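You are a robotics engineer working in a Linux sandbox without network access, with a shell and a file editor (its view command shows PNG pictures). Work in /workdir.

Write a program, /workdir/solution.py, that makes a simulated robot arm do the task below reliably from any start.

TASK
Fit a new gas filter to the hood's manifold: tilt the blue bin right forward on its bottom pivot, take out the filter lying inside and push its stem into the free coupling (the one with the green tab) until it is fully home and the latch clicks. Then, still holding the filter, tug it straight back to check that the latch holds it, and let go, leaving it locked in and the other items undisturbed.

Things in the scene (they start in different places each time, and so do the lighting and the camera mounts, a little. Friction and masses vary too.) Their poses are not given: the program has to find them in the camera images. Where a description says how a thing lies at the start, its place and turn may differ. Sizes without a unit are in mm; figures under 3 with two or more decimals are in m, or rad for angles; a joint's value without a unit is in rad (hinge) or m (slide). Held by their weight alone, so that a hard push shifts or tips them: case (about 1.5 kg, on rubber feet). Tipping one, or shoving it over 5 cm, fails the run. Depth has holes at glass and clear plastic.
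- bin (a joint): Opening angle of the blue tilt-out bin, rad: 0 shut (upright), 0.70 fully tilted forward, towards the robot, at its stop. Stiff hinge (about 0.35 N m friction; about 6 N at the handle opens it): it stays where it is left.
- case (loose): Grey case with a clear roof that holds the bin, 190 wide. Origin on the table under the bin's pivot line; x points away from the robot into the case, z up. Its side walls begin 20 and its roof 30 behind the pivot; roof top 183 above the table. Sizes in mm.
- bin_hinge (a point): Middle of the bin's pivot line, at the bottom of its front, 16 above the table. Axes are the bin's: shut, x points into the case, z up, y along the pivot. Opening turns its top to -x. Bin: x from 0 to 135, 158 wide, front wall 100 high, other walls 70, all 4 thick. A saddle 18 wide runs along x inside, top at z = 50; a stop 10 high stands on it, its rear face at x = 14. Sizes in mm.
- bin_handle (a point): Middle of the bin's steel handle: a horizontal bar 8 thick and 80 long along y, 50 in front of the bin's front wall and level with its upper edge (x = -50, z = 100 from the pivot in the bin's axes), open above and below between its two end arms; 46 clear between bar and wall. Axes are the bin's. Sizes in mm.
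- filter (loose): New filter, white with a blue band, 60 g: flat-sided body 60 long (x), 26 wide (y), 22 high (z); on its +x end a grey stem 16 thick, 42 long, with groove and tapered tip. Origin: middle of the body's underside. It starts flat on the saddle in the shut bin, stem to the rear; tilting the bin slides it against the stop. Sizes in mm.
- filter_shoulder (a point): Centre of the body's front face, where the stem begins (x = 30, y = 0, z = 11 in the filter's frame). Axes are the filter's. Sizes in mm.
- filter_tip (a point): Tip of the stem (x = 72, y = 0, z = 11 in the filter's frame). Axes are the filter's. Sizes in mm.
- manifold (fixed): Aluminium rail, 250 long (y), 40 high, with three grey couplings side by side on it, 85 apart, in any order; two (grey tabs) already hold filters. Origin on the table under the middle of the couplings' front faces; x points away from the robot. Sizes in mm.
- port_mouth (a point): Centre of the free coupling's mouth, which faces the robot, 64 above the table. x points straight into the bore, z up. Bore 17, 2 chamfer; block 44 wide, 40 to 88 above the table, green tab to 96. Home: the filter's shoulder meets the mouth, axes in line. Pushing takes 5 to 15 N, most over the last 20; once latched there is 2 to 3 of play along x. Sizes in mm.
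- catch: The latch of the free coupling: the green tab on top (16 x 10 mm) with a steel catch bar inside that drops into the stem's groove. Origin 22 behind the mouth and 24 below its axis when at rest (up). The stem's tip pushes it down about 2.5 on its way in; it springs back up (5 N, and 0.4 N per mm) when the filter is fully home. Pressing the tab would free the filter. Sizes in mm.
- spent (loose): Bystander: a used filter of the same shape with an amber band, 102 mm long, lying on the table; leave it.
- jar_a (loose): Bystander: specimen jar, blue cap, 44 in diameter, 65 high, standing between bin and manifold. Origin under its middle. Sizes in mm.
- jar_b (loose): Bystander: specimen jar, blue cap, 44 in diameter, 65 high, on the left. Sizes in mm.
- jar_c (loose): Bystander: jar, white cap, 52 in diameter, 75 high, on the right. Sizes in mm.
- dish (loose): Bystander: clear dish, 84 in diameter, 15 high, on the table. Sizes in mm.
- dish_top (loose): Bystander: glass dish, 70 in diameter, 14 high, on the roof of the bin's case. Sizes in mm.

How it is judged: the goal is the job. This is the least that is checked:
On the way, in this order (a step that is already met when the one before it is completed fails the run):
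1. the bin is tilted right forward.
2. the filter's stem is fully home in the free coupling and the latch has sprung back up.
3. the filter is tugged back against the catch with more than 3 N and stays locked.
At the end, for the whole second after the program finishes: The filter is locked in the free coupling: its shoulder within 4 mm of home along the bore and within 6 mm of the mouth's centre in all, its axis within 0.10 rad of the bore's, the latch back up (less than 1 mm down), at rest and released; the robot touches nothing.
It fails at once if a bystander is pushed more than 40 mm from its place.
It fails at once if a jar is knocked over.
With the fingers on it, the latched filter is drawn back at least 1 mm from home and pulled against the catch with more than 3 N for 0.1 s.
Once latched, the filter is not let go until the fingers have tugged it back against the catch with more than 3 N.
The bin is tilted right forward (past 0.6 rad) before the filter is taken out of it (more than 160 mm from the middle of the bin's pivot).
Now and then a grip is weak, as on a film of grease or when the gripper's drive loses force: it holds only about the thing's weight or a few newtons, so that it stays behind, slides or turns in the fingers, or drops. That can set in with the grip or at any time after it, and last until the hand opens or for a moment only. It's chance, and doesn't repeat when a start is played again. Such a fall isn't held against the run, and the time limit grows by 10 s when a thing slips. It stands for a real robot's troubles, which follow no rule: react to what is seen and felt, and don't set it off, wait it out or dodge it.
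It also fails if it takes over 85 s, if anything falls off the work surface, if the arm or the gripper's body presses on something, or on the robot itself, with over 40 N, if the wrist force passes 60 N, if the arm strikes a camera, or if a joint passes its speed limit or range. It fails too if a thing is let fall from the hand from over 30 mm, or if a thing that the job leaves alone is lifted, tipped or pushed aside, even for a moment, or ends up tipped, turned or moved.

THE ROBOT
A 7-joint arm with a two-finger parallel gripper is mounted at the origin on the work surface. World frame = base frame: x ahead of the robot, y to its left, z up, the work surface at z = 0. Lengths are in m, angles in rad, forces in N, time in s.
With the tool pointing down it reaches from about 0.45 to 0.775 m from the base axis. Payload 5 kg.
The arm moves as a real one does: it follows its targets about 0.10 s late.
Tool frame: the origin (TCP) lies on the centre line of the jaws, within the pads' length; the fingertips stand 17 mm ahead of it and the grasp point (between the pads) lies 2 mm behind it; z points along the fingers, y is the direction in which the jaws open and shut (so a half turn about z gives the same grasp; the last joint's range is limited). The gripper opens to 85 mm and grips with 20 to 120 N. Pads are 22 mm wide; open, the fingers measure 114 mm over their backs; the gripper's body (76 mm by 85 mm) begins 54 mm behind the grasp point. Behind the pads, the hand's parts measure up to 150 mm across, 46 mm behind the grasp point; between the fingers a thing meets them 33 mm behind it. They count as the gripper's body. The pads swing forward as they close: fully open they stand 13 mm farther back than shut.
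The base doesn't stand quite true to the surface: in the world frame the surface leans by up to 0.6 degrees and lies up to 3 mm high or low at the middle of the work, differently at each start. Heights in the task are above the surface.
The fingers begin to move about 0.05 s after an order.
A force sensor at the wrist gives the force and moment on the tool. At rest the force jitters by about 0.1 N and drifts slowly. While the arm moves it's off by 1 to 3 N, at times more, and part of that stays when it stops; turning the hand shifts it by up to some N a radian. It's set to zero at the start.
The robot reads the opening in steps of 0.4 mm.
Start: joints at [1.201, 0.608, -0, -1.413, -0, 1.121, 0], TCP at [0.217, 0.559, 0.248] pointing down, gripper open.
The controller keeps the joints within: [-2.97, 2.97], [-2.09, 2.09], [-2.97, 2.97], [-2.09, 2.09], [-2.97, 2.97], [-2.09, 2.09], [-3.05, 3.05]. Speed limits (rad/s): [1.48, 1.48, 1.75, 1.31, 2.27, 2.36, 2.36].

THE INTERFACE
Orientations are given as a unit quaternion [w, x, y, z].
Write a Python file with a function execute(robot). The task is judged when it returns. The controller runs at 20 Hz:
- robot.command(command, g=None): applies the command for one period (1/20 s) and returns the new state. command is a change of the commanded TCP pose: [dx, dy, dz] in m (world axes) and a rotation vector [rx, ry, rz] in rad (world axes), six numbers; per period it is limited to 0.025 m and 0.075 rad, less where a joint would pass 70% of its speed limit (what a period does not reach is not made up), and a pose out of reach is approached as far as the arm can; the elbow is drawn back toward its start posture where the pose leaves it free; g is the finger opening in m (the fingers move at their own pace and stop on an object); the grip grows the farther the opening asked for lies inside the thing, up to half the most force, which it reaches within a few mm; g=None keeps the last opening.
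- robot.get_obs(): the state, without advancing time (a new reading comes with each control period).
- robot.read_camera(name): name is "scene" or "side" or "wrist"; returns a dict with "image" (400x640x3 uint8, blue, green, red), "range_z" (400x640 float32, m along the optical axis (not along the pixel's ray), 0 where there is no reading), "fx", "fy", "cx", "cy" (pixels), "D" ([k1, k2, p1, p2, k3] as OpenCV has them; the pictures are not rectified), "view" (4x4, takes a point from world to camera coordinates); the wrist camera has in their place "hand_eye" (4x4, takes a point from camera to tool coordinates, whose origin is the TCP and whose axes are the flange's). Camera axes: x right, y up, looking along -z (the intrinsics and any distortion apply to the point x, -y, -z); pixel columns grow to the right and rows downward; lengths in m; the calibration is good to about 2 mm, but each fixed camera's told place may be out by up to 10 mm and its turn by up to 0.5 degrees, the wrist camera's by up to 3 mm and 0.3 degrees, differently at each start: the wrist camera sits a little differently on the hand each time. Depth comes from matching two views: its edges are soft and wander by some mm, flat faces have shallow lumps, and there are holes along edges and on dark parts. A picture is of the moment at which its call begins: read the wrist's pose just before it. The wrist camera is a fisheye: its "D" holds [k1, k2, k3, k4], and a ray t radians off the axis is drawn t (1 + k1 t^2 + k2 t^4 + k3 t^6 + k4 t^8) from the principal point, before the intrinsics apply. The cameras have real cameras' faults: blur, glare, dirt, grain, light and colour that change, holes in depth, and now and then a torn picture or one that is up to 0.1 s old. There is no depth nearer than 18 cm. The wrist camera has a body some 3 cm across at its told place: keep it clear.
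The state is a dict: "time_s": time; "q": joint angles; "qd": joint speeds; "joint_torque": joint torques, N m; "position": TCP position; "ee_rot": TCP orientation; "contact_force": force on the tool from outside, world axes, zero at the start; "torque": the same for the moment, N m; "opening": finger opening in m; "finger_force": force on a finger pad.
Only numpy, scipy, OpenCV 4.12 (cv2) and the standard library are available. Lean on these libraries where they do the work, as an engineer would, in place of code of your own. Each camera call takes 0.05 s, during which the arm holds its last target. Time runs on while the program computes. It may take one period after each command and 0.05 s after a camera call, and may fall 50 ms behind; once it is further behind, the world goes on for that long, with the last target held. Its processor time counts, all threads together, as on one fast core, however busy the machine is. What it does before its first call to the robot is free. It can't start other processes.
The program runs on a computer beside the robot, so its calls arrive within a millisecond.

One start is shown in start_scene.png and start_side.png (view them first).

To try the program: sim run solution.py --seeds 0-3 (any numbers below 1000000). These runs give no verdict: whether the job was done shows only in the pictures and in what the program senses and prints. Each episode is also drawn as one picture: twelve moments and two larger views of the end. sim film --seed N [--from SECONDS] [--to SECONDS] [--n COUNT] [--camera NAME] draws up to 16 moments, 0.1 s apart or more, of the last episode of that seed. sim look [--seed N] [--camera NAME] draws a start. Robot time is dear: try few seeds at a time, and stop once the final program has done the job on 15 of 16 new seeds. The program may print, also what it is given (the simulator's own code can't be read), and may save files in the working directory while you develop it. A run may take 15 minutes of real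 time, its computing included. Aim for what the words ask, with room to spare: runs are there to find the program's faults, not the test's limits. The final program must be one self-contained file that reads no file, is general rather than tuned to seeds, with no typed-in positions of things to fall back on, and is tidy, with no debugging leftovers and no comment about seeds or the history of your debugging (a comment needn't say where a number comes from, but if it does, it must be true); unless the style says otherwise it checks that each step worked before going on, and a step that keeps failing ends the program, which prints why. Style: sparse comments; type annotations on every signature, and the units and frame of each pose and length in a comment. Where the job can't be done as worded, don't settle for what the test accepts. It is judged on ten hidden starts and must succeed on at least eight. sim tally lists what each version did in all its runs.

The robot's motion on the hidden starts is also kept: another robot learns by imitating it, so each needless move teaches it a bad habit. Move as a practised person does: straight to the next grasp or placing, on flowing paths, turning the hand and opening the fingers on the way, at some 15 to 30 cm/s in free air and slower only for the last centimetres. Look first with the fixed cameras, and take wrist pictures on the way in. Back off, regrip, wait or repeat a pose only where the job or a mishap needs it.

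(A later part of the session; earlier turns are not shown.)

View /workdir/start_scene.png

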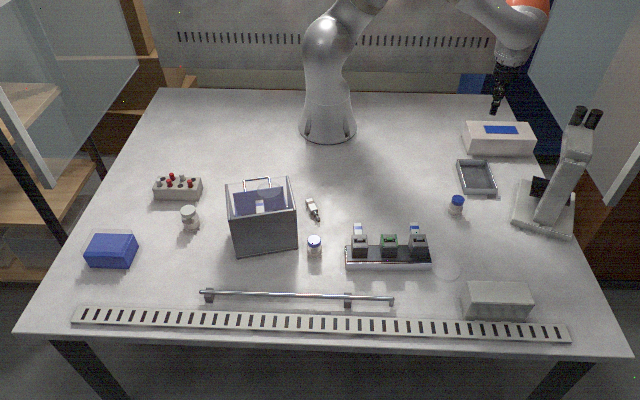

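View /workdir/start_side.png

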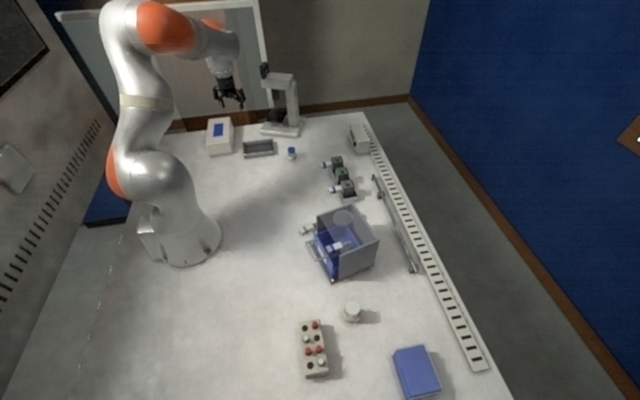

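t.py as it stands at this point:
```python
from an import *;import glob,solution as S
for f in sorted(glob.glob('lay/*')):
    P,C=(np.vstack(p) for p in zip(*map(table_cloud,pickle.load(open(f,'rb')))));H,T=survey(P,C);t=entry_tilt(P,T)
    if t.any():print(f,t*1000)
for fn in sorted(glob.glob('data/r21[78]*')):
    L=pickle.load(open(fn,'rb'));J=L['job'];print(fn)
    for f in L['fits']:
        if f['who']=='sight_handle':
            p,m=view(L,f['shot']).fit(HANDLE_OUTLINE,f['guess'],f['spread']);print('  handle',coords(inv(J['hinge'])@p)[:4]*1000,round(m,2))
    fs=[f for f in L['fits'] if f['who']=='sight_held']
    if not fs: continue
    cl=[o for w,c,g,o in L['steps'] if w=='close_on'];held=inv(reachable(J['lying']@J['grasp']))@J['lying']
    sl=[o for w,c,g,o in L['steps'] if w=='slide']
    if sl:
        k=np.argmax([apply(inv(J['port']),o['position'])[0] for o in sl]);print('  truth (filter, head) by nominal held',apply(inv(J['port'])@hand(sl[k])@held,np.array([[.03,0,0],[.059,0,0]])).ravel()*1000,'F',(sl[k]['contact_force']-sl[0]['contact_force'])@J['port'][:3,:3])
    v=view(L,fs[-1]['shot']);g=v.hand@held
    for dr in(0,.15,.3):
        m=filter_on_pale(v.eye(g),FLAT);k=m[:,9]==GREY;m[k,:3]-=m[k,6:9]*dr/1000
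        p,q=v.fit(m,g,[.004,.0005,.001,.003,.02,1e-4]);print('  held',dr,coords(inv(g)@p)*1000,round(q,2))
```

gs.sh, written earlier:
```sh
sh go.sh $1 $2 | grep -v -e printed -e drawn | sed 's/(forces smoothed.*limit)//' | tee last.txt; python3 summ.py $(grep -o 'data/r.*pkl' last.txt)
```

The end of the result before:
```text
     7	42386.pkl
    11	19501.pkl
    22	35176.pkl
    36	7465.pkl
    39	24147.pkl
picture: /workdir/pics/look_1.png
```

```bash
cd /workdir; cat > t.py <<'E'
import subprocess,cv2,pickle,numpy as np
for name,seeds in(('19501',range(108,112)),('24147',range(136,140)),('42386',range(104,108)),('35176',range(120,124)),('7465',range(132,136))):
    im=pickle.load(open(f'lay/{name}.pkl','rb'))[0]['image'];out=[]
    for s in seeds:
        p=subprocess.run(f'sim look --seed {s} --camera scene',shell=True,capture_output=True,text=True).stdout.split()[-1]
        a=cv2.resize(cv2.imread(p),(640,400));out.append((round(np.corrcoef(a.ravel(),im.ravel())[0,1],3),s))
    print(name,max(out))
E
python3 t.py
```

```text
19501 (np.float64(1.0), 110)
24147 (np.float64(1.0), 138)
42386 (np.float64(1.0), 107)
35176 (np.float64(1.0), 120)
7465 (np.float64(1.0), 135)
```

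```bash
cd /workdir; sh gs.sh 13,14,138,110,107,120
```

```text
seed 13: ran (17.97 s, 0.07 s of it while the program computed)
  peaks : {'wrist_N': 21.31, 'joint_speed': 0.38}
    The filter is locked in and held the tug.
    data/r22069901_1706.pkl
seed 14: ran (17.87 s, 0.07 s of it while the program computed)
  peaks : {'wrist_N': 15.29, 'joint_speed': 0.5}
    Stopped: the filter is not seen at home in the coupling.
    data/r22070545_2655.pkl
seed 138: ran (17.56 s, 0.11 s of it while the program computed)
  peaks : {'wrist_N': 41.27, 'joint_speed': 0.62}
    Stopped: the filter does not latch.
    data/r22074930_2414.pkl
seed 110: ran (18.7 s, 0.05 s of it while the program computed)
  peaks : {'wrist_N': 25.32, 'joint_speed': 0.44}
    Stopped: the filter is not seen at home in the coupling.
    data/r22069848_1950.pkl
seed 107: ran (15.25 s)
  peaks : {'wrist_N': 17.32, 'joint_speed': 0.66}
    The filter is locked in and held the tug.
    data/r22084795_4238.pkl
seed 120: ran (15.0 s)
  peaks : {'wrist_N': 15.83, 'joint_speed': 0.61}
    The filter is locked in and held the tug.
    data/r22084246_3517.pkl
6 run
== data/r22069901_1706.pkl r 0.541 port [ -24.3  514.6 -161.6] tilt [ 88.1 234. ] held [ -9.6  -0.2   5.6  -0.8 315.7   0. ] mount [ 2.6  1.  -2.1]
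   calibr:0.84 handle:0.86 handle:0.82 on_sad:0.81 on_sad:0.82 slide:1.00 held:0.91 port:1.00 held:0.91 port:1.00 let_go:1.00
   F reach_handle:2.7 pull_handle:7.6 reach_filter:2.4 pick:2.4 close_on:1.2 carry:2.7 line_up:3.3 seat:3.0 slide:22.0 let_go:12.6
   home gap -1.1 push 22.1 drag 13.3 lat [1.5 4.7] tug 15.2 for 0.30s back 3.7 dyz [0.  0.1]
   clear hand/cam/filter [28.5 31.2 12.6] pull end [-89.1  41.4] qd [38.1 35.  25.8 38.  15.2 37.2 31.5] q4 -2.078 minfinger 59
== data/r22070545_2655.pkl r 0.620 port [ -3.9 613.   88.2] tilt [0. 0.] held [-10.1  -0.    5.3   0.5 326.4  -0. ] mount [ 3.7  0.2 -1.6]
   calibr:0.84 handle:0.92 handle:0.86 on_sad:0.86 on_sad:0.87 slide:1.00 held:0.92 port:1.00 held:0.93 port:1.00 let_go:1.00 let_go:1.00 let_go:1.00
   F reach_handle:2.8 pull_handle:7.8 reach_filter:2.6 pick:2.5 close_on:1.1 carry:2.9 line_up:2.3 seat:1.4 slide:15.7 let_go:10.4
   home gap -1.4 push 14.0 drag 4.5 lat [0.9 4.2] tug 15.6 for 0.35s back 3.5 dyz [-0.  -0.4]
   clear hand/cam/filter [28.4 31.2 11.1] pull end [-88.8  42. ] qd [49.1 24.9 32.8 30.1 24.5 36.3 35.5] q4 -1.853 minfinger 59
== data/r22074930_2414.pkl r 0.565 port [  39.3 -272.3 -255.6] tilt [ 93.7 231.8] held [ -8.3  -1.    6.8  -2.6 257.1  -0.1] mount [ 1.2 -4.1 -1.2]
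   calibr:0.84 handle:0.79 handle:0.77 on_sad:0.79 on_sad:0.82 slide:0.97 held:0.68 port:0.98 held:0.76 port:0.98 held:0.79 port:0.97 slide:0.97 held:0.76 port:0.92 held:0.85 port:0.93 slide:1.00 held:0.82 port:0.92 held:0.82 port:0.92 slide:0.95 held:0.78 port:0.93 held:0.85 port:0.93 slide:0.97 held:0.79 port:0.92 held:0.87 port:0.92 slide:0.95 held:0.78 port:0.92 held:0.87 port:0.92
   F reach_handle:2.5 pull_handle:8.0 reach_filter:3.1 pick:2.6 close_on:1.5 carry:2.8 line_up:2.7 seat:1.4 slide:43.6
   home gap 41.2 push 41.6 drag 41.6 lat [ 0.7 12.2] tug 1.4 for 0.00s back 7.1 dyz [-5.4 13. ]
   clear hand/cam/filter [28.4 31.3 14.4] pull end [-89.   41.4] qd [34.9 44.  12.4 61.5  6.8 49.9 23.4] q4 -2.063 minfinger 59
== data/r22069848_1950.pkl r 0.541 port [-145.9  614.5  410.4] tilt [120.1 219.3] held [ -9.9  -0.3   5.6  -1.3 326.2   0. ] mount [ 4.4 -0.7 -2. ]
   calibr:0.84 handle:0.88 handle:0.84 on_sad:0.90 on_sad:0.97 slide:1.00 held:0.91 port:1.00 held:0.92 port:1.00 let_go:1.00 let_go:1.00 let_go:1.00
   F reach_handle:2.7 pull_handle:7.2 reach_filter:3.5 pick:2.3 close_on:0.9 carry:3.4 line_up:2.3 seat:1.7 slide:27.4 let_go:11.5
   home gap -1.4 push 26.0 drag 15.3 lat [2.  4.8] tug 16.2 for 0.30s back 3.7 dyz [ 0.1 -0. ]
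   clear hand/cam/filter [28.4 31.3 12.6] pull end [-89.   41.4] qd [36.3 36.8 24.2 44.  15.6 36.  28.4] q4 -2.078 minfinger 59
== data/r22084795_4238.pkl r 0.479 port [ 118.8 -413.4  126.4] tilt [0. 0.] held [-10.8  -0.1   4.7  -0.7 526.1   0. ] mount [1.5 0.  0.2]
   calibr:0.82 handle:0.86 handle:0.83 on_sad:0.77 on_sad:0.81 slide:1.00 held:0.84 port:0.96 held:0.84 port:0.97 let_go:1.00
   F reach_handle:2.5 pull_handle:7.3 reach_filter:3.2 pick:2.5 close_on:0.7 carry:3.0 line_up:2.1 seat:1.5 slide:18.2 let_go:13.3
   home gap -1.0 push 15.2 drag 3.3 lat [1.1 4.2] tug 18.2 for 0.30s back 3.6 dyz [-0.1  0.7]
   clear hand/cam/filter [21.8 12.7 12.7] pull end [-89.3  40.3] qd [34.4 33.7 17.1 65.1  9.1 30.1 23.7] q4 -2.078 minfinger 59
== data/r22084246_3517.pkl r 0.526 port [ 113.9 -200.6   -7.6] tilt [0. 0.] held [-10.1  -0.3   5.   -0.8 340.5   0. ] mount [ 1.8 -2.1 -0.5]
   calibr:0.85 handle:0.92 handle:0.80 on_sad:0.86 on_sad:0.81 slide:1.00 held:0.95 port:1.00 held:0.94 port:0.98 let_go:0.80
   F reach_handle:2.2 pull_handle:7.7 reach_filter:2.7 pick:2.5 close_on:0.8 carry:3.0 line_up:2.7 seat:2.4 slide:17.3 let_go:10.4
   home gap -0.4 push 16.2 drag 4.9 lat [0.7 3.4] tug 15.8 for 0.35s back 3.5 dyz [-0.   0.3]
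   clear hand/cam/filter [28.5 29.1 13. ] pull end [-89.4  40.4] qd [39.6 38.7 12.5 60.4  6.2 30.9 28.4] q4 -2.078 minfinger 59
```

```bash
cd /workdir; python3 an.py data/r22070545_2655.pkl | tail -3;python3 an.py data/r22069848_1950.pkl slide | tail -75 | cut -c1-130; python3 an.py data/r22074930_2414.pkl line_up slide | head -75 | cut -c1-130
```

View /workdir/a.png

```text
let_go 16.42 [486.9 291.2  61.8 109.6  -0.   -0. ] d [ 3.4 -0.  -0.  -0.  -0.  -0. ] 1.0
let_go 16.47 [487.  291.2  61.8 109.6  -0.   -0. ] d [ 3.5 -0.  -0.  -0.  -0.  -0. ] 1.0
let_go 16.52 [486.9 291.2  61.8 109.6  -0.   -0. ] d [ 3.4 -0.  -0.  -0.  -0.  -0. ] 1.0
slide 12.65 [-74.6  -8.2  20.5 118.7 545.5  -0.3] lag [2.7 0.  0. ] F [-0.8  0.1 -0.6] M [  7.4 -65.6  -2.1] 24.8 59
slide 12.70 [-73.2  -8.2  20.5 118.7 545.4  -0.3] lag [2.8 0.  0. ] F [-0.5  0.1 -0.7] M [  7.3 -63.8  -1.3] 24.8 59
slide 12.75 [-71.7  -8.2  20.5 118.7 545.5  -0.3] lag [3. 0. 0.] F [-0.3  0.1 -0.7] M [  9.  -63.9  -0.9] 24.8 59
slide 12.80 [-70.2  -8.2  20.5 118.7 545.5  -0.3] lag [3.1 0.  0. ] F [-0.1 -0.4 -0.7] M [  7.  -65.   -2.9] 24.8 59
slide 12.85 [-68.6  -8.2  20.5 118.7 545.5  -0.3] lag [3.2 0.  0. ] F [-1.2  0.1 -1.2] M [  7.6 -62.6  -2.7] 24.8 59
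slide 12.90 [-67.   -8.2  20.5 118.7 545.6  -0.3] lag [3.3 0.  0.1] F [-1.9  0.7 -2.6] M [ 17.9 -50.2  -3. ] 24.8 59
slide 12.95 [-65.4  -8.2  20.4 118.8 545.8  -0.3] lag [ 3.5 -0.   0.1] F [-2.7  0.9 -4.6] M [ 30.2 -41.1  -6.6] 24.8 59
slide 13.00 [-63.7  -8.2  20.3 118.8 545.8  -0.3] lag [ 2.4 -0.   0.1] F [-1.   0.9 -4.8] M [ 26.  -59.8  -5.1] 24.8 59
slide 13.05 [-62.3  -8.2  20.3 118.7 545.7  -0.3] lag [ 1.7 -0.   0.1] F [-1.3  0.6 -4.2] M [ 25.3 -61.9  -4.3] 24.8 59
slide 13.10 [-61.5  -8.2  20.2 118.8 545.7  -0.3] lag [ 1.4 -0.   0.1] F [-1.1  0.7 -3.4] M [ 24.2 -61.9  -4.1] 24.8 59
slide 13.15 [-60.8  -8.2  20.2 118.8 545.7  -0.3] lag [ 1.3 -0.1  0.1] F [-1.2  0.7 -3.1] M [ 23.8 -60.   -5.7] 24.8 59
slide 13.20 [-60.2  -8.2  20.2 118.8 545.7  -0.3] lag [ 1.3 -0.   0.1] F [-1.1  1.  -3. ] M [ 24.4 -61.8  -3.7] 24.8 59
slide 13.25 [-59.5  -8.2  20.1 118.8 545.6  -0.3] lag [ 1.2 -0.   0.1] F [-1.3  0.5 -3. ] M [ 24.6 -60.9  -5. ] 24.8 59
slide 13.30 [-58.9  -8.2  20.1 118.8 545.6  -0.3] lag [ 1.2 -0.   0.1] F [-1.3  0.5 -2.9] M [ 22.6 -60.1  -6.6] 24.8 59
slide 13.35 [-58.3  -8.2  20.1 118.5 545.1  -0.3] lag [ 0.9  0.3 -0.6] F [-0.5  0.9 -2.6] M [ 23.5 -64.5  -4. ] 24.8 59
slide 13.40 [-57.9  -8.   19.6 115.8 540.5  -0.4] lag [ 0.7  0.8 -1.3] F [-3.3  0.3 -1.6] M [18.1  2.4 -5.4] 24.8 59
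slide 13.45 [-57.8  -7.7  18.9 109.9 530.4  -0.4] lag [ 0.8  0.9 -1.7] F [-8.   0.7  0.2] M [14.2 94.7 -4.3] 24.8 59
slide 13.50 [-57.8  -7.1  18.  102.3 516.8  -0.6] lag [ 1.1  1.  -1.8] F [-11.9   0.4   0.9] M [ 11.9 162.1  -5. ] 24.8 59
slide 13.55 [-57.4  -6.5  17.   93.7 500.6  -0.5] lag [ 1.   1.  -1.8] F [-2.4  1.  -0.4] M [ 13.3 -10.6  -3.8] 24.8 59
slide 13.60 [-56.8  -6.   16.   84.7 483.5  -0.3] lag [ 0.8  1.  -1.9] F [-3.1  1.2 -1.5] M [ 24.7 -14.8  -4.7] 24.8 59
slide 13.65 [-56.6  -5.4  14.9  75.8 467.4  -0.3] lag [ 0.9  1.  -2. ] F [-5.3  0.8 -1. ] M [21.5 24.2 -3.8] 24.8 59
slide 13.70 [-56.4  -4.8  13.9  66.9 451.2  -0.4] lag [ 1.  1. -2.] F [-5.4  0.5 -0.9] M [18.6 28.7 -3.4] 24.8 59
slide 13.75 [-56.   -4.2  12.8  58.1 435.3  -0.4] lag [ 1.1  1.  -1.9] F [-5.9  0.7 -0.7] M [17.9 32.9 -2.5] 24.8 59
slide 13.80 [-55.7  -3.7  11.7  49.6 419.7  -0.4] lag [ 1.1  1.  -1.9] F [-5.2  0.5 -0.6] M [17.3 38.3 -1.8] 24.8 59
slide 13.85 [-55.4  -3.1  10.7  41.2 404.6  -0.4] lag [ 1.3  1.  -1.9] F [-9.   0.8  0.3] M [ 12.5 109.7  -1.4] 24.8 59
slide 13.90 [-55.2  -2.6   9.6  32.8 389.9  -0.6] lag [ 1.6  1.  -1.9] F [-12.4   0.2   0.9] M [  4.8 171.4  -3.6] 24.8 59
slide 13.95 [-55.   -2.    8.6  24.8 375.7  -0.8] lag [ 2.   0.6 -1.1] F [-15.6  -0.3   1.5] M [ -5.7 216.6  -2.6] 24.8 59
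slide 14.00 [-54.8  -1.6   8.   19.2 365.7  -0.8] lag [ 2.3  0.4 -0.6] F [-16.6  -0.3   0.4] M [  1.9 243.9  -3.3] 24.8 59
slide 14.05 [-53.8  -1.3   7.6  15.6 357.7  -0.3] lag [ 1.8  0.2 -0.4] F [-4.9  2.4 -4.3] M [48.6 29.  -6.5] 24.8 59
slide 14.10 [-53.   -1.1   7.2  12.9 352.2  -0.1] lag [ 1.6  0.2 -0.4] F [-3.8  1.7 -5.8] M [38.  -5.5 -6.2] 24.8 59
slide 14.15 [-52.3  -0.9   6.9  10.5 347.8  -0.1] lag [ 1.5  0.2 -0.5] F [-5.2  1.5 -4.7] M [33.2 24.6 -3.8] 24.8 59
slide 14.20 [-51.7  -0.8   6.6   8.2 343.8  -0.1] lag [ 1.5  0.2 -0.5] F [-4.6  1.3 -3.2] M [26.9 17.9 -4.7] 24.8 59
slide 14.25 [-51.1  -0.6   6.3   5.9 339.7  -0.1] lag [ 1.5  0.2 -0.5] F [-3.9  1.  -2.1] M [22.5 13.9 -2.6] 24.8 60
slide 14.30 [-50.5  -0.5   6.    3.7 335.7  -0.1] lag [ 1.4  0.2 -0.5] F [-3.7  0.5 -0.8] M [14.9  9.9 -3.4] 24.8 60
slide 14.35 [-49.9  -0.3   5.7   1.6 331.7  -0.1] lag [ 1.4  0.1 -0.3] F [-3.5  0.2 -0.2] M [ 9.3  7.6 -2.6] 24.8 60
slide 14.40 [-49.3  -0.2   5.5   0.1 328.9  -0.1] lag [ 1.4  0.  -0.1] F [-4.2  0.1  0.1] M [ 5.1  2.6 -3.2] 24.8 60
slide 14.45 [-48.7  -0.2   5.5  -0.7 327.5  -0.1] lag [ 1.4 -0.  -0. ] F [-3.9  0.1  0.3] M [ 5.1  3.3 -3.3] 24.8 60
slide 14.50 [-48.   -0.2   5.5  -1.1 327.1  -0.1] lag [1.4 0.  0. ] F [-3.5 -0.2  0.3] M [ 0.5  3.5 -2.1] 24.8 60
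slide 14.55 [-47.5  -0.2   5.5  -1.  326.9  -0.1] lag [ 1.4 -0.   0.1] F [-3.4 -0.3  0. ] M [-0.3  7.4 -2.1] 24.8 60
slide 14.60 [-46.9  -0.1   5.5  -1.1 326.8  -0.1] lag [ 1.4 -0.   0.1] F [-3.4 -0.1 -0.3] M [ 2.7  7.  -1.8] 24.8 60
slide 14.65 [-46.3  -0.2   5.5  -1.1 326.8  -0.1] lag [ 1.4 -0.   0.1] F [-3.4  0.5 -0.6] M [ 4.6  7.1 -2.2] 24.8 60
slide 14.70 [-45.7  -0.2   5.5  -1.1 326.8  -0.1] lag [ 1.4 -0.   0.1] F [-3.8  0.5 -0.7] M [ 6.   7.9 -1.4] 24.8 60
slide 14.75 [-45.1  -0.2   5.5  -1.1 326.8  -0.1] lag [ 1.4 -0.   0.1] F [-3.6  0.3 -0.9] M [ 4.6  7.5 -2.3] 24.8 60
slide 14.80 [-44.5  -0.2   5.5  -1.1 326.8  -0.1] lag [ 1.4 -0.   0.1] F [-3.6  0.4 -0.8] M [ 3.3  8.  -1.5] 24.8 60
slide 14.85 [-43.9  -0.2   5.5  -1.2 326.8  -0.1] lag [ 1.4 -0.   0.1] F [-3.9  0.5 -0.9] M [ 4.2  6.3 -2.4] 24.8 60
slide 14.90 [-43.3  -0.2   5.5  -1.1 326.8  -0.1] lag [ 1.4 -0.   0.1] F [-3.8  0.3 -0.6] M [ 5.1  4.7 -1.3] 24.8 60
slide 14.95 [-42.7  -0.2   5.5  -1.2 326.8  -0.1] lag [ 1.3 -0.   0.1] F [-3.4  0.2 -0.7] M [ 3.2  3.1 -1.7] 24.8 60
slide 15.00 [-42.1  -0.2   5.5  -1.2 326.7  -0.1] lag [ 1.2 -0.   0.1] F [-3.7  0.4 -0.7] M [ 4.   1.6 -1.2] 24.8 60
slide 15.05 [-41.4  -0.2   5.5  -1.2 326.4  -0. ] lag [ 1.  -0.   0.1] F [-0.9 -0.1 -0.7] M [ -1.3 -39.8  -1.4] 24.8 60
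slide 15.10 [-40.9  -0.2   5.5  -1.3 326.3  -0. ] lag [0.9 0.  0.1] F [-1.   0.1 -1. ] M [ -1.  -39.7  -1.7] 24.8 60
slide 15.15 [-40.4  -0.2   5.5  -1.3 326.3  -0. ] lag [0.9 0.  0.1] F [-0.9  0.1 -0.9] M [ -0.6 -40.4  -0.8] 24.8 60
slide 15.20 [-40.   -0.2   5.5  -1.3 326.2  -0. ] lag [0.9 0.  0. ] F [-0.8 -0.  -1. ] M [  0.  -40.5  -1.7] 24.8 60
slide 15.25 [-39.5  -0.2   5.5  -1.3 326.2  -0. ] lag [0.9 0.  0. ] F [-0.6 -0.  -1. ] M [  0.7 -38.8  -2.6] 24.8 60
slide 15.30 [-39.1  -0.2   5.5  -1.3 326.2  -0. ] lag [0.9 0.  0. ] F [-0.9  0.  -0.8] M [ -0.9 -40.2  -2. ] 24.8 60
slide 15.35 [-38.9  -0.2   5.6  -1.2 326.8  -0.2] lag [1.1 0.  0. ] F [-6.6  0.   0.4] M [ 2.6 76.7 -7.9] 24.8 60
slide 15.40 [-38.8  -0.2   5.6  -1.1 327.8  -0.4] lag [1.5 0.  0.1] F [-11.2  -0.2   1.5] M [ -2.7 168.6  -9.6] 24.8 60
slide 15.45 [-38.7  -0.2   5.6  -1.  328.8  -0.6] lag [ 1.8 -0.   0.2] F [-15.6  -0.3   2.3] M [ -5.5 255.1 -12.9] 24.8 60
slide 15.50 [-38.6  -0.2   5.6  -0.9 329.7  -0.8] lag [ 2.2 -0.   0.3] F [-20.   -0.5   2.7] M [ -7.9 340.1 -15.8] 24.8 60
slide 15.55 [-38.5  -0.2   5.6  -0.7 330.7  -1.1] lag [ 2.5 -0.   0.4] F [-24.4  -0.6   2.4] M [ -8.6 421.  -14.7] 24.8 59
slide 15.60 [-38.4  -0.2   5.7  -0.6 331.6  -1.3] lag [ 1.8 -0.   0.4] F [-27.3  -0.7   1.7] M [ -8.3 478.4 -14.7] 24.8 59
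slide 15.65 [-38.5  -0.1   5.7  -0.6 331.6  -1.3] lag [ 1.2 -0.   0.5] F [-23.5  -0.6  -0.2] M [ -9.1 396.4 -13.2] 24.8 59
slide 15.70 [-38.7  -0.1   5.8  -0.6 330.7  -1.1] lag [ 0.6 -0.1  0.5] F [-17.2   0.5  -3.3] M [ 12.  263.  -12.9] 24.8 59
slide 15.75 [-38.8  -0.1   5.8  -0.8 329.4  -0.7] lag [ 0.  -0.1  0.4] F [-10.8   0.9  -3.9] M [ 16.2 139.4 -13. ] 24.8 59
slide 15.80 [-38.9  -0.1   5.9  -1.  328.   -0.4] lag [-0.5 -0.1  0.3] F [-3.8  1.4 -5.7] M [23.3  7.2 -8.1] 24.8 60
slide 15.85 [-39.1  -0.1   5.9  -1.1 326.7  -0.1] lag [-1.1 -0.   0.1] F [ 1.6  1.3 -6.5] M [ 23.3 -92.   -4. ] 24.8 60
slide 15.90 [-39.5  -0.2   5.9  -1.2 326.1   0.1] lag [-1.2  0.   0. ] F [ 1.5  1.8 -6.5] M [ 25.  -89.7  -2.6] 24.8 60
slide 15.95 [-40.2  -0.2   5.8  -1.3 326.    0.1] lag [-1.2  0.  -0.1] F [ 0.7  1.2 -5.1] M [ 18.7 -76.1  -1.3] 24.8 60
slide 16.00 [-40.8  -0.1   5.7  -1.3 326.1   0. ] lag [-1.2  0.  -0.1] F [ 0.3  0.7 -3.6] M [ 11.9 -62.5  -1.5] 24.8 60
slide 16.05 [-41.5  -0.1   5.6  -1.3 326.2   0. ] lag [-1.3  0.  -0. ] F [-0.2  0.3 -2.3] M [  5.5 -54.9  -2.5] 24.8 60
slide 16.10 [-41.8  -0.1   5.6  -1.4 325.4   0.2] lag [-1.6  0.   0. ] F [ 7.3  0.4 -3.2] M [   6.8 -199.4   -1.6] 24.8 60
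slide 16.15 [-42.1  -0.1   5.5  -1.5 324.2   0.5] lag [-1.5  0.   0. ] F [12.3  0.9 -4.5] M [  12.2 -302.2   -2. ] 24.8 60
slide 16.20 [-42.2  -0.1   5.5  -1.7 323.3   0.7] lag [-1.3  0.  -0. ] F [14.9  0.9 -5.4] M [  16.3 -352.    -2.9] 24.8 60
slide 16.25 [-42.2  -0.1   5.5  -1.7 323.    0.8] lag [-1.2  0.  -0.1] F [14.9  1.  -5.2] M [  19.8 -353.5   -2.6] 24.8 60
slide 16.30 [-42.2  -0.1   5.5  -1.7 323.    0.8] lag [-1.1  0.  -0.2] F [14.1  1.  -4.2] M [  17.1 -336.2   -3.1] 24.8 60
slide 16.35 [-42.2  -0.2   5.4  -1.7 323.2   0.7] lag [-1.   0.1 -0.2] F [13.   0.6 -3.1] M [   8.6 -311.1   -1.7] 24.8 60
mount [ 1.2 -4.1 -1.2]
calibrate_wrist 0.10 [ 212.6  559.8  249.5 1201.     0.     0. ] d [-1.2  4.1  1.2  0.   0.   0. ] 0.84
sight_handle 2.45 [550.8 126.1  13.1  87.7   0.    0. ] d [ 7.   0.3 -2.9 14.6  0.   0. ] 0.79
sight_handle 2.75 [550.8 126.2  12.6  87.5   0.   -0. ] d [ 0.   0.1 -0.5 -0.2  0.  -0. ] 0.77
sight_on_saddle 6.10 [ 547.1  125.3   89.2   12.3 -698.6   48.4] d [  2.5  -0.6   0.  -57.6   0.    0. ] 0.79
sight_on_saddle 6.30 [ 547.   125.3   89.1   10.7 -698.5   49.4] d [ 2.3 -0.3  0.  61.2  0.   0. ] 0.82
sight_slide 7.40 [ 539.4  124.5   99.3   10.8 -698.2   49.3] d [ 0.5  0.   0.  -0.   0.  -0. ] 0.97
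sight_held 9.00 [ 504.1 -112.5  142.3 -121.2   81.4    0.1] d [ -5.2   1.2   1.4   1.8 -13.1   0. ] 0.68
sight_port 9.00 [ 613.3 -147.6   55.9 -191.3    0.    -0. ] d [  8.2  -4.2  -8.1 -16.3   0.   -0. ] 0.98
sight_held 9.41 [ 516.3 -126.5  109.9 -114.3  171.4    0.2] d [ 0.7  0.1  0.8  0.8 -2.9  0. ] 0.76
sight_port 9.41 [ 613.9 -141.5   60.5 -169.2    0.    -0. ] d [ 7.7  1.9 -3.5  5.8  0.  -0. ] 0.98
sight_held 9.66 [ 528.9 -131.5   84.9  -86.3  216.6    0.1] d [0.7 0.1 0.7 0.4 1.4 0. ] 0.79
sight_port 9.66 [ 614.2 -141.5   60.9 -168.5    0.    -0. ] d [ 0.4  0.   0.4  0.8  0.  -0. ] 0.97
sight_slide 10.11 [ 539.6 -134.3   74.6  -74.9  235.     0.4] d [-0.1 -0.  -0.  -0.  -0.  -0. ] 0.97
sight_held 10.81 [ 535.9 -133.7   75.4  -74.9  234.2   -0.1] d [ 0.4 -0.   0.3 -0.2  2.6  0. ] 0.76
sight_port 10.81 [ 613.7 -141.5   61.7 -168.6    0.    -0. ] d [-0.5 -0.   0.8 -0.1  0.  -0. ] 0.92
sight_held 10.96 [ 534.7 -133.5   75.1  -75.1  230.9   -0. ] d [ 0.3 -0.1  0.3 -0.2 -2.6 -0. ] 0.85
sight_port 10.96 [ 613.7 -141.5   61.8 -167.5    0.    -0. ] d [ 0.  -0.   0.1  1.1  0.  -0. ] 0.93
sight_slide 11.36 [ 540.2 -134.6   75.5  -73.9  235.9    0.4] d [-0.3 -0.  -0.   0.  -0.   0. ] 1.0
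sight_held 12.11 [ 535.4 -133.8   76.2  -73.9  229.7   -0.1] d [ 0.4 -0.1  0.2 -0.2 -2.   0. ] 0.82
sight_port 12.11 [ 613.7 -141.5   61.7 -168.6    0.    -0. ] d [-0.1 -0.  -0.1 -1.1  0.  -0. ] 0.92
sight_held 12.21 [ 534.8 -133.7   75.7  -74.1  228.2   -0.1] d [ 0.4 -0.   0.3 -0.1 -1.7 -0. ] 0.82
sight_port 12.21 [ 613.8 -141.6   61.9 -168.3    0.    -0. ] d [ 0.1 -0.   0.2  0.3  0.  -0. ] 0.92
sight_slide 12.61 [ 540.8 -134.6   75.5  -74.6  234.6    0.3] d [-0.1 -0.  -0.  -0.  -0.  -0. ] 0.95
sight_held 13.41 [ 535.1 -133.6   76.1  -74.4  234.3    0. ] d [ 0.3 -0.   0.2  0.1  2.7  0. ] 0.78
sight_port 13.41 [ 613.6 -141.5   61.8 -168.2    0.    -0. ] d [-0.2 -0.  -0.1  0.1  0.  -0. ] 0.93
sight_held 13.51 [ 534.2 -133.6   75.6  -74.5  228.1    0. ] d [-0.  -0.1  0.  -0.  -6.3  0. ] 0.85
sight_port 13.51 [ 613.8 -141.6   61.8 -168.9    0.    -0. ] d [ 0.1 -0.   0.1 -0.7  0.  -0. ] 0.93
sight_slide 13.96 [ 541.  -134.6   75.5  -75.2  234.1    0.2] d [-0.2 -0.  -0.   0.  -0.   0. ] 0.97
sight_held 14.76 [ 535.  -133.7   74.9  -75.2  229.4    0. ] d [ 0.3 -0.1  0.1 -0.1 -2.4 -0. ] 0.79
sight_port 14.76 [ 613.6 -141.6   61.9 -168.7    0.    -0. ] d [-0.2 -0.1  0.   0.2  0.  -0. ] 0.92
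sight_held 14.86 [ 534.2 -133.5   75.4  -75.2  227.3    0. ] d [-0.1 -0.   0.   0.1 -2.2 -0. ] 0.87
sight_port 14.86 [ 613.7 -141.7   61.9 -166.9    0.    -0. ] d [ 0.2 -0.1 -0.   1.8  0.  -0. ] 0.92
sight_slide 15.26 [ 541.3 -134.9   75.4  -73.2  233.7    0.2] d [ 0. -0. -0. -0. -0. -0.] 0.95
sight_held 16.06 [ 535.  -133.9   74.6  -73.   233.     0. ] d [ 0.1 -0.  -0.   0.1  1.2  0. ] 0.78
sight_port 16.06 [ 613.7 -141.6   61.8 -169.4    0.    -0. ] d [-0.1  0.  -0.  -2.5  0.  -0. ] 0.92
sight_held 16.16 [ 534.  -133.7   75.2  -73.   231.1    0. ] d [-0.1  0.  -0.1  0.1 -1.8 -0. ] 0.87
sight_port 16.16 [ 613.7 -141.7   62.  -168.1    0.    -0. ] d [ 0.1 -0.   0.1  1.3  0.  -0. ] 0.92
line_u 9.21 [-112.     0.6   78.7   28.2  377.9    0. ] lag [ 2.9 -1.1 -6.7] F [-1.8 -0.3  2. ] M [  4.7 -31.8  -3. ] 24.8 59
line_u 9.26 [-110.6    0.1   76.1   31.2  383.4   -0.1] lag [  4.3  -1.7 -11.1] F [-1.8 -0.1  1.5] M [  2.3 -33.8  -1.9] 24.8 59
line_u 9.31 [-108.4   -0.8   70.9   37.   393.2   -0.2] lag [  4.8  -2.  -12.7] F [-0.9  0.3  0.4] M [  3.1 -43.7  -1.9] 24.8 59
line_u 9.36 [-105.8   -1.8   64.4   43.8  405.    -0.3] lag [  4.9  -2.  -13. ] F [-0.8  0.4 -0.9] M [  4.4 -46.5  -1.8] 24.8 59
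line_u 9.41 [-103.2   -2.9   57.7   51.   417.3   -0.4] lag [  5.   -2.1 -13. ] F [-0.4  0.1 -0.1] M [  3.3 -48.2  -2.6] 24.8 59
line_u 9.51 [-99.1  -4.5  46.5  62.5 437.4  -0.3] lag [ 4.8 -0.9 -8.1] F [-1.4  0.2 -0.5] M [  3.7 -47.1  -1.7] 24.8 59
line_u 9.56 [-96.8  -5.1  42.7  66.9 444.2  -0.4] lag [  6.4  -0.9 -10.3] F [-0.8 -0.3  1.1] M [  3.9 -43.   -2. ] 24.8 59
line_u 9.61 [-93.5  -5.5  37.6  72.7 452.6  -0.6] lag [  6.1  -0.8 -10. ] F [-0.3 -0.3 -0.2] M [  4.6 -51.9  -1.4] 24.8 59
line_u 9.66 [-90.3  -5.9  32.3  78.5 461.1  -0.6] lag [ 4.9 -0.6 -8. ] F [ 0.1 -0.2 -1.6] M [  4.9 -60.6  -1.3] 24.8 59
line_u 9.76 [-86.2  -6.4  25.3  85.9 472.1  -0.6] lag [ 1.6 -0.5 -3. ] F [ 0.9 -0.4 -1.4] M [  5.4 -59.5  -2.9] 24.8 59
line_u 9.81 [-85.4  -6.6  23.7  87.8 474.3  -0.7] lag [ 0.9 -0.3 -1.8] F [ 0.5 -0.5 -1.2] M [  5.9 -59.8  -1.3] 24.8 59
line_u 10.76 [-82.3  -7.   23.   90.1 476.3  -0.8] lag [-2.   0.  -0.9] F [ 0.2 -0.6 -0.4] M [  5.6 -54.8  -1.7] 24.8 61
line_u 10.81 [-83.2  -7.   22.6  90.1 476.2  -0.8] lag [-1.2  0.  -0.7] F [ 0.1 -0.5 -0.5] M [  7.2 -54.3  -1.9] 24.8 61
line_u 10.91 [-84.3  -7.   22.   90.1 476.3  -0.8] lag [-1.1 -0.   0.5] F [ 0.4 -0.5 -1.1] M [  6.9 -57.6  -2.5] 24.8 61
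line_u 10.96 [-84.8  -7.   22.1  90.2 475.4  -0.7] lag [-0.6 -0.   0.4] F [-0.  -0.4 -0.9] M [  6.1 -55.4  -2.3] 24.8 61
line_u 11.06 [-85.3  -7.   22.5  90.2 474.1  -0.7] lag [-0.4 -0.1 -0. ] F [ 0.2 -0.5 -0.6] M [  6.9 -54.1  -3.7] 24.8 61
line_u 12.06 [-83.3  -7.1  23.5  91.5 476.3  -0.7] lag [-2.  0. -1.] F [ 0.2 -0.7 -0.6] M [  5.1 -53.3  -2.4] 24.8 61
line_u 12.11 [-84.2  -7.1  23.1  91.5 476.2  -0.7] lag [-1.2  0.  -0.7] F [-0.1 -0.6 -0.7] M [  7.2 -53.6  -1.8] 24.8 61
line_u 12.21 [-85.3  -7.1  22.5  91.5 476.4  -0.7] lag [-0.6  0.1 -0.2] F [-0.  -0.6 -0.6] M [  6.4 -54.6  -1.8] 24.8 61
line_u 12.31 [-85.8  -7.   22.2  90.7 477.9  -0.7] lag [-0.4  0.  -0.1] F [-0.  -0.8 -0.7] M [  7.2 -55.6  -2.3] 24.8 61
line_u 13.36 [-84.3  -7.   23.1  91.  480.   -0.6] lag [-1.7  0.  -0.8] F [ 0.2 -0.5 -0.3] M [  6.4 -57.3  -1.6] 24.8 61
line_u 13.41 [-85.1  -7.   22.7  91.  479.9  -0.7] lag [-1.   0.  -0.6] F [-0.1 -0.5 -0.4] M [  6.6 -53.5  -0.9] 24.8 61
line_u 13.51 [-86.   -7.   22.2  91.  480.   -0.7] lag [-0.6 -0.  -0.3] F [ 0.4 -0.8 -0.8] M [  5.5 -55.   -1.9] 24.8 61
line_u 13.61 [-86.5  -7.   22.   90.9 478.2  -0.7] lag [0.1 0.1 0. ] F [-0.5 -0.5 -0.6] M [  6.1 -52.7  -0.7] 24.8 61
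line_u 13.66 [-86.5  -7.   22.   90.7 480.   -0.7] lag [0.1 0.1 0. ] F [ 0.3 -0.5 -0.5] M [  6.9 -55.8  -1.4] 24.8 61
line_u 14.71 [-84.5  -6.9  21.1  90.3 483.7  -0.7] lag [-1.7  0.   0.8] F [ 0.6 -0.2 -1.2] M [  5.9 -57.   -2.4] 24.8 61
line_u 14.76 [-85.3  -6.9  21.4  90.3 483.7  -0.7] lag [-0.9  0.   0.6] F [-0.2 -0.5 -0.8] M [  5.8 -55.7  -2. ] 24.8 61
line_u 14.86 [-86.2  -6.9  21.9  90.3 483.8  -0.7] lag [-0.6 -0.   0. ] F [ 0.3 -0.7 -0.7] M [  6.7 -54.5  -2.6] 24.8 61
line_u 14.96 [-86.6  -6.9  22.   90.6 485.6  -0.6] lag [ 0.1 -0.2 -0. ] F [ 0.1 -0.6 -0.6] M [  7.3 -53.1  -2.4] 24.8 61
line_u 16.01 [-84.5  -7.1  20.8  92.3 488.3  -0.7] lag [-1.9 -0.   1.1] F [ 0.3 -0.5 -1.2] M [  7.1 -58.5  -1.3] 24.8 61
line_u 16.06 [-85.4  -7.1  21.1  92.3 488.3  -0.7] lag [-1.1 -0.   0.8] F [-0.1 -0.7 -0.7] M [  6.6 -53.6  -2.8] 24.8 61
line_u 16.16 [-86.3  -7.1  21.9  92.2 488.2  -0.7] lag [-0.4  0.3  0.1] F [ 0.1 -0.7 -0.8] M [  5.5 -55.8  -0.8] 24.8 61
line_u 16.26 [-86.7  -6.9  21.9  90.3 487.4  -0.7] lag [ 0.2 -0.1  0.2] F [-0.1 -0.6 -0.7] M [  6.6 -55.3  -2.1] 24.8 61
slide 9.91 [-84.6  -6.9  22.1  89.7 476.2  -0.8] lag [ 2.3 -0.1 -0.1] F [-1.1 -0.8 -0.7] M [  5.3 -53.4  -1.5] 24.8 59
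slide 9.96 [-83.6  -7.   22.   90.  476.5  -0.8] lag [ 3.5 -0.  -0. ] F [-0.7 -0.6 -0.7] M [  6.  -51.9  -1.7] 24.8 59
slide 10.01 [-81.9  -7.   22.   90.1 476.4  -0.8] lag [ 3.8 -0.  -0. ] F [-0.4 -0.4 -0.9] M [  5.7 -54.5  -2.2] 24.8 59
slide 10.06 [-79.9  -7.   21.9  90.1 476.3  -0.8] lag [ 3.6 -0.   0. ] F [-0.3 -0.5 -1.1] M [  3.7 -24.4  -1.7] 24.8 59
Exception ignored on flushing sys.stdout:
BrokenPipeError: [Errno 32] Broken pipe
```

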